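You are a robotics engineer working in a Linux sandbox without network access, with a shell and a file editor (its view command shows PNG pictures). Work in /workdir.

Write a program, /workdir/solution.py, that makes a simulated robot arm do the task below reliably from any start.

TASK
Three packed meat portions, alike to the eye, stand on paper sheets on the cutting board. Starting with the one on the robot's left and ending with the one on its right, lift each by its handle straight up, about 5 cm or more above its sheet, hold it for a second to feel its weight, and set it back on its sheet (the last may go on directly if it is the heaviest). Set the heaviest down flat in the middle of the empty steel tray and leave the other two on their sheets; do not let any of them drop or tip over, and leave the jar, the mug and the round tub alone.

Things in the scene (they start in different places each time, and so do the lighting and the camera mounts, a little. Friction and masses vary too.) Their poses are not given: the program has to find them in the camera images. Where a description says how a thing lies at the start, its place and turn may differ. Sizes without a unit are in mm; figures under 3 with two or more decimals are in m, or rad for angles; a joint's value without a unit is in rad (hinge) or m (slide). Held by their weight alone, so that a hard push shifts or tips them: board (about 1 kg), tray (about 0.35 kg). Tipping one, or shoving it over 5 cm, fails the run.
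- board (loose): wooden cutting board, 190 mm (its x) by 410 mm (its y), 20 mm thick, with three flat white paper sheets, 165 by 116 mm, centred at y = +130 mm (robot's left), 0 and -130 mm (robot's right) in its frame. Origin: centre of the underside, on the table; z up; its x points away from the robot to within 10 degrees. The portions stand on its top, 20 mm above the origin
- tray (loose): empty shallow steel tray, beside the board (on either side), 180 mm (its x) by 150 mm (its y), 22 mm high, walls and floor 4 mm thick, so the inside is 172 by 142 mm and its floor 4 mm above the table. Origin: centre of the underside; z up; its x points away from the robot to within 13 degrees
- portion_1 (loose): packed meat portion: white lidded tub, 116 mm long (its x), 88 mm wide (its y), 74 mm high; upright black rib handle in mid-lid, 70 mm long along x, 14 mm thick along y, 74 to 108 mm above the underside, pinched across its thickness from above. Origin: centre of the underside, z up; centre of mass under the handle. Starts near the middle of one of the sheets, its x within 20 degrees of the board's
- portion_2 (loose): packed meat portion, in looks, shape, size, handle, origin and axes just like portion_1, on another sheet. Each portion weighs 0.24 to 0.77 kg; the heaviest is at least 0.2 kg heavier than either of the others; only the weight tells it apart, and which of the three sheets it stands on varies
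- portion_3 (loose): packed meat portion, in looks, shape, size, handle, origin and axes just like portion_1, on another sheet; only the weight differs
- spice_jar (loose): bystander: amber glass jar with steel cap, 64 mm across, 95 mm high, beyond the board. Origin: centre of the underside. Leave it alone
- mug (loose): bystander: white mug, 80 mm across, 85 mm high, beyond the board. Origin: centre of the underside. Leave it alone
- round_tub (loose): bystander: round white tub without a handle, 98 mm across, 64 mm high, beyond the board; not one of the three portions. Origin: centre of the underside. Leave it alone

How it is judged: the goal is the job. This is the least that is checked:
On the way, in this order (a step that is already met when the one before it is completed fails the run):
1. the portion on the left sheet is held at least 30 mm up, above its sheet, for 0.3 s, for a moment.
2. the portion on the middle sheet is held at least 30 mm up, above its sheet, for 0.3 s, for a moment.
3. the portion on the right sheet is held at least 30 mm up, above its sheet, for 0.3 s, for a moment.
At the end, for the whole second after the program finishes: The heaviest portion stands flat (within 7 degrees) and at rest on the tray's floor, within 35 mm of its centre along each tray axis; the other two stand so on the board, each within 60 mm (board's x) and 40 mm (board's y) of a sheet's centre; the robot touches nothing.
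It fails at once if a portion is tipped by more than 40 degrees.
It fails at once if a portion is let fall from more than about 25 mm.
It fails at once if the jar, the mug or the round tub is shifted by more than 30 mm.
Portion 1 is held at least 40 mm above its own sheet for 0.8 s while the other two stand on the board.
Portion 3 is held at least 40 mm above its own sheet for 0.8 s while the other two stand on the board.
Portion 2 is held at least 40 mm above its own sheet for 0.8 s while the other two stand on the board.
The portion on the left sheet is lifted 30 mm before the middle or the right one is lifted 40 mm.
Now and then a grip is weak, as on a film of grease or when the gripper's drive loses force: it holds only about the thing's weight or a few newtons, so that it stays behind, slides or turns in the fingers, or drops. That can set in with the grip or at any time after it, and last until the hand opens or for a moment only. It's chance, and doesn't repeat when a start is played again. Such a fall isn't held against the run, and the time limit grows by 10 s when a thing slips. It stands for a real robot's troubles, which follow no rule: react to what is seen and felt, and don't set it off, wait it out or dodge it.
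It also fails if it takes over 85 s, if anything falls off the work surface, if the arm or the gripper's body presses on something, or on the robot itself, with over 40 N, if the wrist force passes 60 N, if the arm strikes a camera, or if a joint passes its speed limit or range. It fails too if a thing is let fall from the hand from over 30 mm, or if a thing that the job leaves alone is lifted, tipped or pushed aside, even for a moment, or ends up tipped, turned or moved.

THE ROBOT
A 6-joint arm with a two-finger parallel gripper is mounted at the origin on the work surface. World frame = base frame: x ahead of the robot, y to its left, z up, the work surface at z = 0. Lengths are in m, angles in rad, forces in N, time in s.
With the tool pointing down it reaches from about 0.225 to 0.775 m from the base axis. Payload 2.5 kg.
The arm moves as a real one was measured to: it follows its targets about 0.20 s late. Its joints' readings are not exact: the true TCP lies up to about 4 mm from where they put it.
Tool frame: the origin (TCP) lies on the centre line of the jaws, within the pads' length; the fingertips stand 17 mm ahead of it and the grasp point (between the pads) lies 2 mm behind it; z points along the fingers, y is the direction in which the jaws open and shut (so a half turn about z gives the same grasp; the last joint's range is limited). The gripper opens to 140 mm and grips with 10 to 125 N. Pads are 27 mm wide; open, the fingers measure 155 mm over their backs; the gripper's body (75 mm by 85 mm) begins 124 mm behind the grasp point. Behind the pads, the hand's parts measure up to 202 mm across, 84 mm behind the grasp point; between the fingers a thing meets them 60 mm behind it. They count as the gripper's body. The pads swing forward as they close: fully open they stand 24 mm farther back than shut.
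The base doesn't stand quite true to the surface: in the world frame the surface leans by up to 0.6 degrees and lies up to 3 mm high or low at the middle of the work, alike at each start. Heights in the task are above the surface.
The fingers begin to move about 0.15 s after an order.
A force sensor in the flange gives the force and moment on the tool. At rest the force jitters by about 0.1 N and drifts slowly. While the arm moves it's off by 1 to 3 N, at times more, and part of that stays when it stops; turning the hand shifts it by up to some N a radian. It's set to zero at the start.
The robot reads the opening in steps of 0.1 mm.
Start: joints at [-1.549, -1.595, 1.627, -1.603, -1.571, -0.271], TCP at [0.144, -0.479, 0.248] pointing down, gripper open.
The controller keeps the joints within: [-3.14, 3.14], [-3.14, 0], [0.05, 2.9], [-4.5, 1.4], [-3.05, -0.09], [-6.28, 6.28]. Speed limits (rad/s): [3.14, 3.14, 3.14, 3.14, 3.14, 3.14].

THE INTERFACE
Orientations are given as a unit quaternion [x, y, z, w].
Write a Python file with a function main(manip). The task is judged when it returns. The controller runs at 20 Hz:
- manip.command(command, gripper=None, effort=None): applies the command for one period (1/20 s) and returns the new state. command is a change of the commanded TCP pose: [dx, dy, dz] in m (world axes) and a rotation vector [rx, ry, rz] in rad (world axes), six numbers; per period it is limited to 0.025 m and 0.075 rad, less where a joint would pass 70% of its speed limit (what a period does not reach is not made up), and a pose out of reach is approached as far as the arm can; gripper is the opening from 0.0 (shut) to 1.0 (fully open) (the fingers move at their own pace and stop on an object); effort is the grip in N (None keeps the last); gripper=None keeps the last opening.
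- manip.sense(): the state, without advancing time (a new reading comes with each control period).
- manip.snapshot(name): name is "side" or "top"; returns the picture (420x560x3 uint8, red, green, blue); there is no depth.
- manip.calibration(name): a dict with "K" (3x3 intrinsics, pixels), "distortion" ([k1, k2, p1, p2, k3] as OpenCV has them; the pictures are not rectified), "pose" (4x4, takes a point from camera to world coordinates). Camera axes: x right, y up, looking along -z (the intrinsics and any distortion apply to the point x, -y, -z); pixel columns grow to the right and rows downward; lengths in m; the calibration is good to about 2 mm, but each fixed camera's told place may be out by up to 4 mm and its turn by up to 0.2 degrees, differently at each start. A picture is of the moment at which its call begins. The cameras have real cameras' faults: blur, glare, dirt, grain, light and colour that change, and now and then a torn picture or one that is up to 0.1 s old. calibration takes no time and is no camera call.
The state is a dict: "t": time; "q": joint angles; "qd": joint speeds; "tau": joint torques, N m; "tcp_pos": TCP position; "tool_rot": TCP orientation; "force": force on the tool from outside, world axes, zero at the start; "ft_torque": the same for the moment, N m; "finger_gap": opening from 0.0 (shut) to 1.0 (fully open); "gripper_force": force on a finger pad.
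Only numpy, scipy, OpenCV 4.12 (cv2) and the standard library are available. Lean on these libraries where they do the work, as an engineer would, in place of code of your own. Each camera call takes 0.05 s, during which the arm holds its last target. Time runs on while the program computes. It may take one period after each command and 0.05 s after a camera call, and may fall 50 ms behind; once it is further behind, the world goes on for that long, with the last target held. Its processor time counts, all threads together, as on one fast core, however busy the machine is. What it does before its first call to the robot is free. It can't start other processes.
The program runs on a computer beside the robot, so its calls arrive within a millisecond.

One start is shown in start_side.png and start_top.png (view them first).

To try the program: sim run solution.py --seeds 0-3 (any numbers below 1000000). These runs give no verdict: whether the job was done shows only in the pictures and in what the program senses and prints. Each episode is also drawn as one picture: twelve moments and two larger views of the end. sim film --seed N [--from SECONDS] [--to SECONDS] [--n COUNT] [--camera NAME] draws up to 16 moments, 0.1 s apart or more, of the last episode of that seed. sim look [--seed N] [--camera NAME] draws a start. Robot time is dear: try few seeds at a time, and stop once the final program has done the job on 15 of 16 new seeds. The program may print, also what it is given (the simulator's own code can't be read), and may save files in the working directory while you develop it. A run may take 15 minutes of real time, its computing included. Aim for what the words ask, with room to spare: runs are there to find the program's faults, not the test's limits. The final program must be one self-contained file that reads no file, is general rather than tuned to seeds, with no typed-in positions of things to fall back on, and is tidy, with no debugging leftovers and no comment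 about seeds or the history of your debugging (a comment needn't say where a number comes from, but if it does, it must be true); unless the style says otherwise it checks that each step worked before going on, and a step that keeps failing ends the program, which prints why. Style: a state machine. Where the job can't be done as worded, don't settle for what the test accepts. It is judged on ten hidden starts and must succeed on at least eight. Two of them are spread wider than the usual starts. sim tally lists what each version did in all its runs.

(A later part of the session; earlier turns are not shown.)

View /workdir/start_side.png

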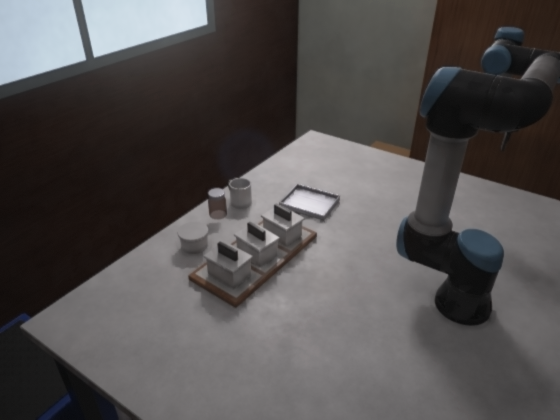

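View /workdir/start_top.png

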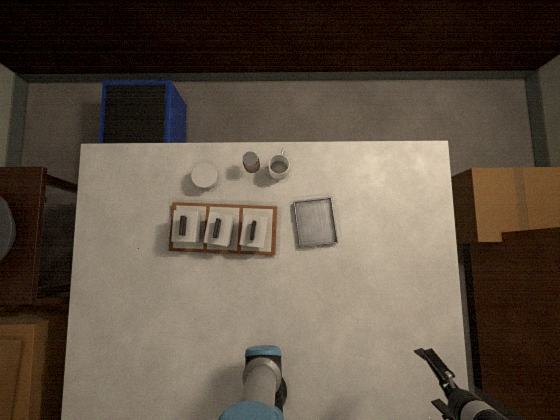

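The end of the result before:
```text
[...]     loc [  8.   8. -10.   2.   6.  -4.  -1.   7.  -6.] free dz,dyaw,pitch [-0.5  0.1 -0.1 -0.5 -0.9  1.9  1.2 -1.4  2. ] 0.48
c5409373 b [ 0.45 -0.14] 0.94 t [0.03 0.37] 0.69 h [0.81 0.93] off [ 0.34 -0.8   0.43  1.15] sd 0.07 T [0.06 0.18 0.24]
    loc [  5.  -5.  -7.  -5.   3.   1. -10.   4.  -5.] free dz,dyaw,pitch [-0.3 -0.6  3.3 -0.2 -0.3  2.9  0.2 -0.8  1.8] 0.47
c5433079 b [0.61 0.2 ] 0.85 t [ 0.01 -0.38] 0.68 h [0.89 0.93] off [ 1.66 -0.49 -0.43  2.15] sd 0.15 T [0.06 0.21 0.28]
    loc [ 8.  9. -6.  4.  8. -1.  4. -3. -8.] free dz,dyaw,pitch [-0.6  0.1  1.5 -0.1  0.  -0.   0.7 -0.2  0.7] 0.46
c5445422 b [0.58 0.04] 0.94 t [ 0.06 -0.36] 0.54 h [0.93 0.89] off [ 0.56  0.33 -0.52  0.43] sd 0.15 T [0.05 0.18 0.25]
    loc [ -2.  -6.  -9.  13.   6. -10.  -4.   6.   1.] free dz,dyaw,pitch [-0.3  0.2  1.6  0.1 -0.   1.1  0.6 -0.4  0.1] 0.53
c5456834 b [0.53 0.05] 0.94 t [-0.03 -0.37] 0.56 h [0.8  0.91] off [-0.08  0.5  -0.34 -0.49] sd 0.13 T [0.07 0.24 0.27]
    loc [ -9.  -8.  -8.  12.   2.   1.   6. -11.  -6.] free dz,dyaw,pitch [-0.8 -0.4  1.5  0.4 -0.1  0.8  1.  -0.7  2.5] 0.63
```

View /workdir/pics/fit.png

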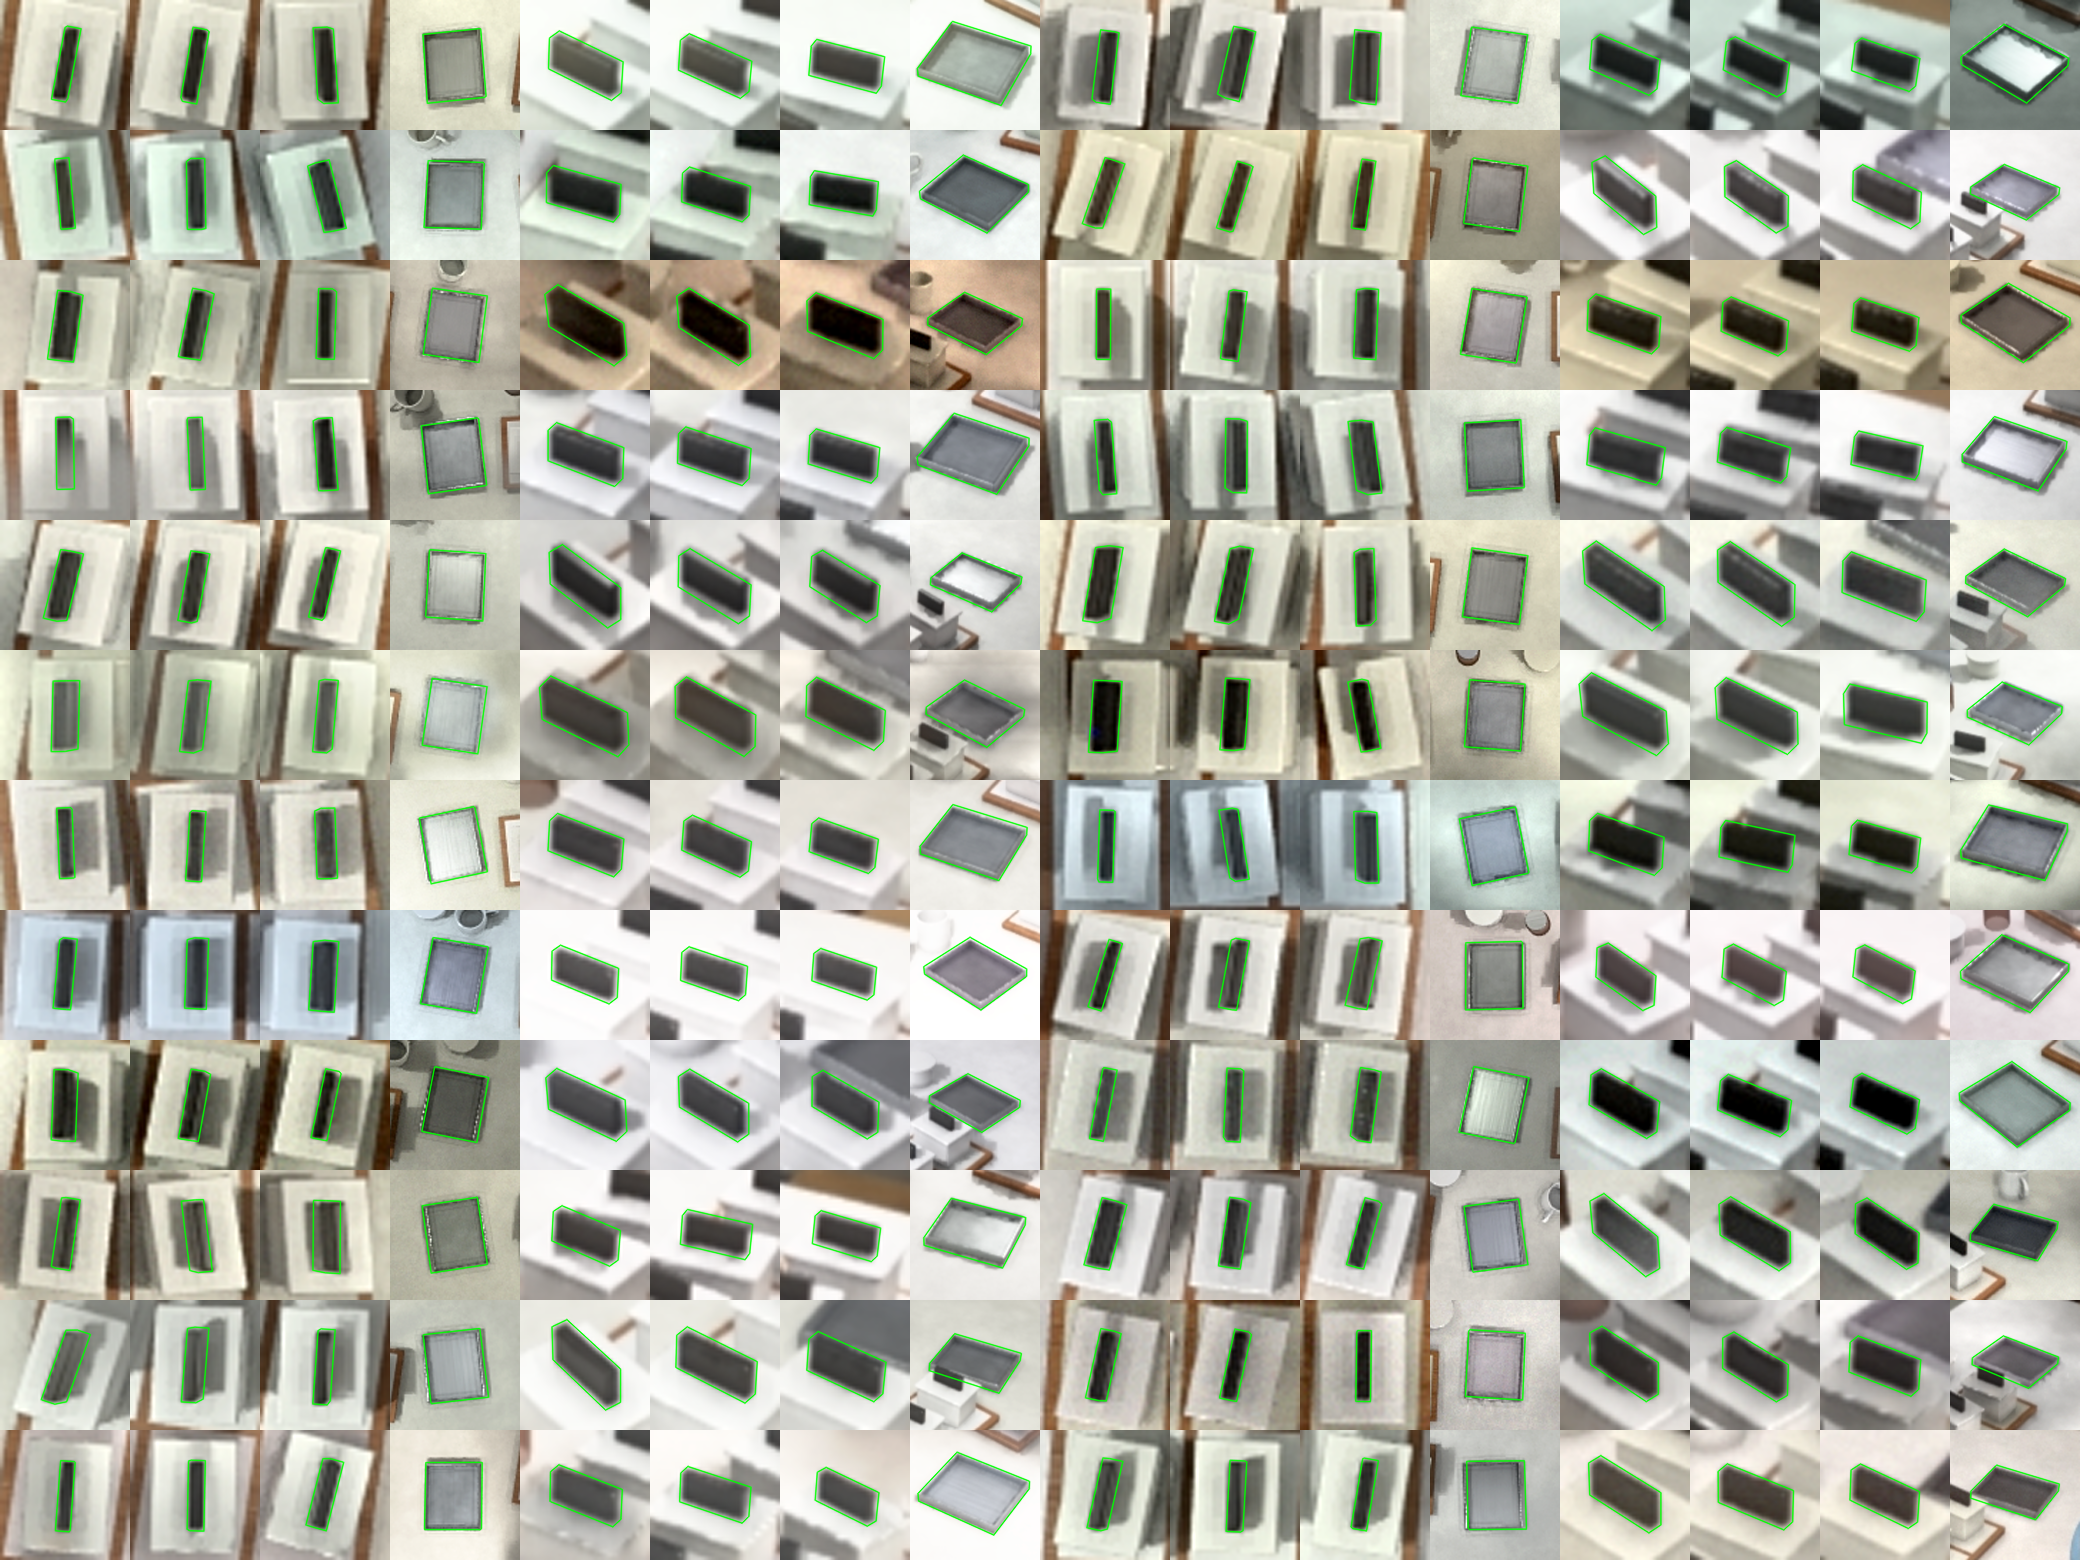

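```bash
cd /workdir; cat vis.py > probe.py; cat >> probe.py <<'E'

import pickle
def main(manip):
    cs=[Camera(manip,n) for n in('top','side')]
    for c in cs:c.expose()
    b=find_board(cs[0])
    H=[find_handle(cs,Pose(b.to_world([0,y,.111]),b.yaw),(.04,.03,0))[0] for y in SHEET_YS]
    s=manip.sense(); st=dict(p=s['tcp_pos'].copy(),r=Rotation.from_quat(s['tool_rot'])); L=[]
    def step(p,r,g=None):
        s=manip.command(np.r_[p-st['p'],(r*st['r'].inv()).as_rotvec()],g,60); st['p']=p; st['r']=r; s['cmd']=p; L.append(s); return s
    def move(p,r,T,stop=None):
        p0,r0=st['p'],st['r']; rv=(r*r0.inv()).as_rotvec(); n=int(T*20)
        for i in range(1,n+1):
            u=i/n; u=u**3*(10-15*u+6*u*u) if not stop else u
            s=step(p0+(p-p0)*u,Rotation.from_rotvec(rv*u)*r0)
            if stop and stop(s): return
    def wait(T,g=None,tag=''):
        S=[step(st['p'],st['r'],g) for _ in range(int(T*20))]
        f=np.mean([s['force'] for s in S[-6:]],0)
        print(tag,'t%.1f'%S[-1]['t'],f.round(2),np.mean([s['ft_torque'] for s in S[-6:]],0).round(3),'gap %.1f gf %.1f'%(S[-1]['finger_gap']*140,S[-1]['gripper_force']),S[-1]['tcp_pos'].round(4),((S[-1]['tcp_pos']-st['p'])*1e3).round(1)); return f
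    Z=np.array([0,0,1.])
    for i,h in enumerate(H):
        r=h.rot*Rotation.from_euler('x',np.pi)
        step(st['p'],st['r'],.36)
        move(h.pos+.07*Z,r,2.5 if i==0 else 1)
        move(h.pos+.009*Z,r,1); f=wait(.7,tag='open')
        wait(1.5,0,'shut'); move(h.pos+.089*Z,r,1.2); wait(.7,tag='up');wait(.8,tag='up')
        move(h.pos+.017*Z,r,1.1); move(h.pos,r,1.2,lambda s:s['force'][2]>f[2]); wait(.6,tag='down'); f=wait(1,.22,'rel')
        move(h.pos-.015*Z,r,3,lambda s:s['force'][2]>f[2]+4); print('lid',L[-1]['tcp_pos'].round(4))
        move(h.pos+.07*Z,r,.8)
    pickle.dump(L,open('/workdir/data/p%d.pkl'%(abs(manip.calibration('top')['pose'][0,3])*1e7),'wb'))
E
sim run probe.py --seeds 0-1
python3 -c "import matplotlib; print('mpl')"
```

```text
seed 0: ran (43.93 s, 0.23 s of it while the program computed)
  peaks (forces smoothed over 0.04 s; joint_speed as a share of its limit): {'wrist_N': 23.8, 'joint_speed': 0.49}
  printed:
    open t5.0 [-7.78 -2.28  0.3 ] [-0.087  0.257  0.048] gap 50.4 gf 0.0 [0.4556 0.2274 0.1261] [-30.9 -70.    6.1]
    shut t6.5 [-7.8  -2.24  0.34] [-0.084  0.263  0.046] gap 0.0 gf 0.0 [0.4556 0.2274 0.1261] [-30.9 -70.    6.1]
    up t8.4 [-7.37 -2.08 -0.46] [-0.092  0.25   0.046] gap 0.0 gf 0.0 [0.4556 0.2274 0.2061] [-30.9 -70.    6.1]
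    up t9.2 [-7.43 -2.12 -0.32] [-0.094  0.247  0.047] gap 0.0 gf 0.0 [0.4556 0.2274 0.2061] [-30.9 -70.    6.1]
    down t10.9 [-7.66 -2.08  0.49] [-0.081  0.255  0.052] gap 0.0 gf 0.0 [0.4556 0.2274 0.1334] [-30.9 -70.    6.1]
    rel t11.9 [-7.71 -2.09  0.54] [-0.085  0.258  0.051] gap 30.8 gf 0.0 [0.4556 0.2274 0.1333] [-30.9 -70.    6.1]
    lid [0.4557 0.2275 0.107 ]
    open t18.2 [-9.05 -3.54  0.37] [-0.129  0.306  0.068] gap 50.4 gf 0.0 [0.4194 0.1    0.1261] [-30.9 -70.    6.1]
    shut t19.7 [-9.   -3.65  0.23] [-0.137  0.31   0.069] gap 0.0 gf 0.0 [0.4194 0.1    0.1261] [-30.9 -70.    6.1]
    up t21.6 [-9.01 -3.59 -0.21] [-0.14   0.308  0.074] gap 0.0 gf 0.0 [0.4194 0.1    0.206 ] [-30.9 -70.    6.1]
    up t22.4 [-9.   -3.6  -0.28] [-0.136  0.31   0.069] gap 0.0 gf 0.0 [0.4194 0.1    0.2061] [-30.9 -70.    6.1]
    down t24.3 [-8.86 -3.77  0.  ] [-0.149  0.302  0.071] gap 0.0 gf 0.0 [0.4194 0.1    0.1319] [-30.9 -70.    6.1]
    rel t25.3 [-8.85 -3.9   0.11] [-0.147  0.306  0.063] gap 30.8 gf 0.0 [0.4194 0.1    0.1319] [-30.9 -70.    6.1]
    lid [0.4194 0.1    0.104 ]
    open t31.8 [-8.9  -3.85  0.35] [-0.135  0.307  0.065] gap 50.4 gf 0.0 [ 0.41   -0.0366  0.1261] [-30.9 -70.    6.1]
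    shut t33.3 [-8.81 -3.8   0.35] [-0.138  0.303  0.07 ] gap 0.0 gf 0.0 [ 0.41   -0.0366  0.1261] [-30.9 -70.    6.1]
    up t35.2 [-8.74 -3.81 -0.42] [-0.143  0.304  0.069] gap 0.0 gf 0.0 [ 0.41   -0.0366  0.206 ] [-30.9 -70.    6.1]
    up t36.0 [-8.89 -3.83 -0.46] [-0.145  0.306  0.066] gap 0.0 gf 0.0 [ 0.41   -0.0366  0.2061] [-30.9 -70.    6.1]
    down t37.8 [-8.83 -4.18  0.45] [-0.141  0.303  0.071] gap 0.0 gf 0.0 [ 0.41   -0.0366  0.1327] [-30.9 -70.    6.1]
    rel t38.8 [-8.82 -4.15  0.52] [-0.15   0.3    0.065] gap 30.8 gf 0.0 [ 0.41   -0.0366  0.1326] [-30.9 -70.    6.1]
    lid [ 0.41   -0.0366  0.104 ]
seed 1: ran (42.5 s, 0.2 s of it while the program computed)
  peaks (forces smoothed over 0.04 s; joint_speed as a share of its limit): {'wrist_N': 38.29, 'joint_speed': 0.31}
  printed:
    open t5.0 [1.7  7.04 0.31] [ 0.023 -0.013  0.118] gap 50.4 gf 0.0 [ 0.5343 -0.064   0.12  ] [-0. -0.  0.]
    shut t6.5 [1.82 7.6  3.9 ] [0.127 0.001 0.117] gap 11.0 gf 61.3 [ 0.5346 -0.064   0.1203] [ 0.2 -0.   0.3]
    up t8.3 [ 2.1   6.92 -2.63] [0.023 0.005 0.121] gap 11.0 gf 60.6 [ 0.5342 -0.0639  0.1998] [-0.1  0.1 -0.2]
    up t9.2 [ 2.1   6.98 -2.56] [0.022 0.001 0.119] gap 11.0 gf 60.6 [ 0.5342 -0.0639  0.1998] [-0.1  0.1 -0.2]
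    down t11.6 [-8.02 10.37 36.6 ] [1.183 3.406 0.123] gap 11.0 gf 64.7 [ 0.5353 -0.0643  0.1199] [ 1.  -0.3  2.6]
    rel t12.6 [2.04 6.64 0.46] [ 0.026 -0.015  0.116] gap 30.8 gf 0.0 [ 0.5343 -0.0639  0.1174] [0. 0. 0.]
    lid [ 0.5344 -0.064   0.1064]
    open t17.9 [2.16 6.66 0.36] [ 0.019 -0.011  0.112] gap 50.4 gf 0.0 [ 0.5665 -0.1975  0.12  ] [0. 0. 0.]
    shut t19.4 [1.25 6.63 5.22] [0.147 0.218 0.113] gap 11.0 gf 61.4 [ 0.5667 -0.1977  0.1204] [ 0.2 -0.1  0.4]
    up t21.3 [ 2.02  6.33 -7.76] [0.012 0.034 0.113] gap 11.0 gf 60.1 [ 0.5662 -0.1973  0.1992] [-0.4  0.2 -0.8]
    up t22.1 [ 2.1   6.31 -7.72] [0.017 0.032 0.111] gap 11.0 gf 60.1 [ 0.5662 -0.1973  0.1992] [-0.4  0.2 -0.8]
    down t24.5 [-6.18 10.98 26.82] [1.531 2.727 0.133] gap 11.0 gf 63.6 [ 0.567  -0.1978  0.1202] [ 0.5 -0.3  2.1]
    rel t25.5 [2.04 6.51 0.47] [ 0.019 -0.015  0.117] gap 30.8 gf 0.0 [ 0.5665 -0.1975  0.1181] [-0. -0. -0.]
    lid [ 0.5666 -0.1976  0.106 ]
    open t30.9 [1.75 8.16 0.46] [ 0.032 -0.01   0.142] gap 50.4 gf 0.0 [ 0.5759 -0.3269  0.12  ] [-0. -0.  0.]
    shut t32.4 [1.65 7.74 3.46] [ 0.046 -0.04   0.124] gap 10.9 gf 61.4 [ 0.5761 -0.3271  0.1204] [ 0.2 -0.1  0.4]
    up t34.3 [ 1.55  7.64 -3.8 ] [0.028 0.015 0.126] gap 10.9 gf 60.7 [ 0.5758 -0.3268  0.1996] [-0.1  0.1 -0.4]
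    up t35.1 [ 1.6   7.57 -3.71] [0.027 0.015 0.129] gap 10.9 gf 60.7 [ 0.5758 -0.3268  0.1996] [-0.1  0.1 -0.4]
    down t37.5 [-3.81 11.64 21.81] [1.495 1.833 0.146] gap 10.9 gf 63.2 [ 0.5763 -0.3273  0.1201] [ 0.4 -0.3  2. ]
    rel t38.5 [1.54 7.72 0.54] [ 0.027 -0.008  0.132] gap 30.8 gf 0.0 [ 0.5759 -0.3269  0.1181] [-0. -0. -0.]
    lid [ 0.5759 -0.327   0.1057]
seed 0 drawn, picture: /workdir/pics/film_26_0.png
seed 1 drawn, picture: /workdir/pics/film_26_1.png
2 run
Traceback (most recent call last):
  File "<string>", line 1, in <module>
    import matplotlib; print('mpl')
    ^^^^^^^^^^^^^^^^^
ModuleNotFoundError: No module named 'matplotlib'
```

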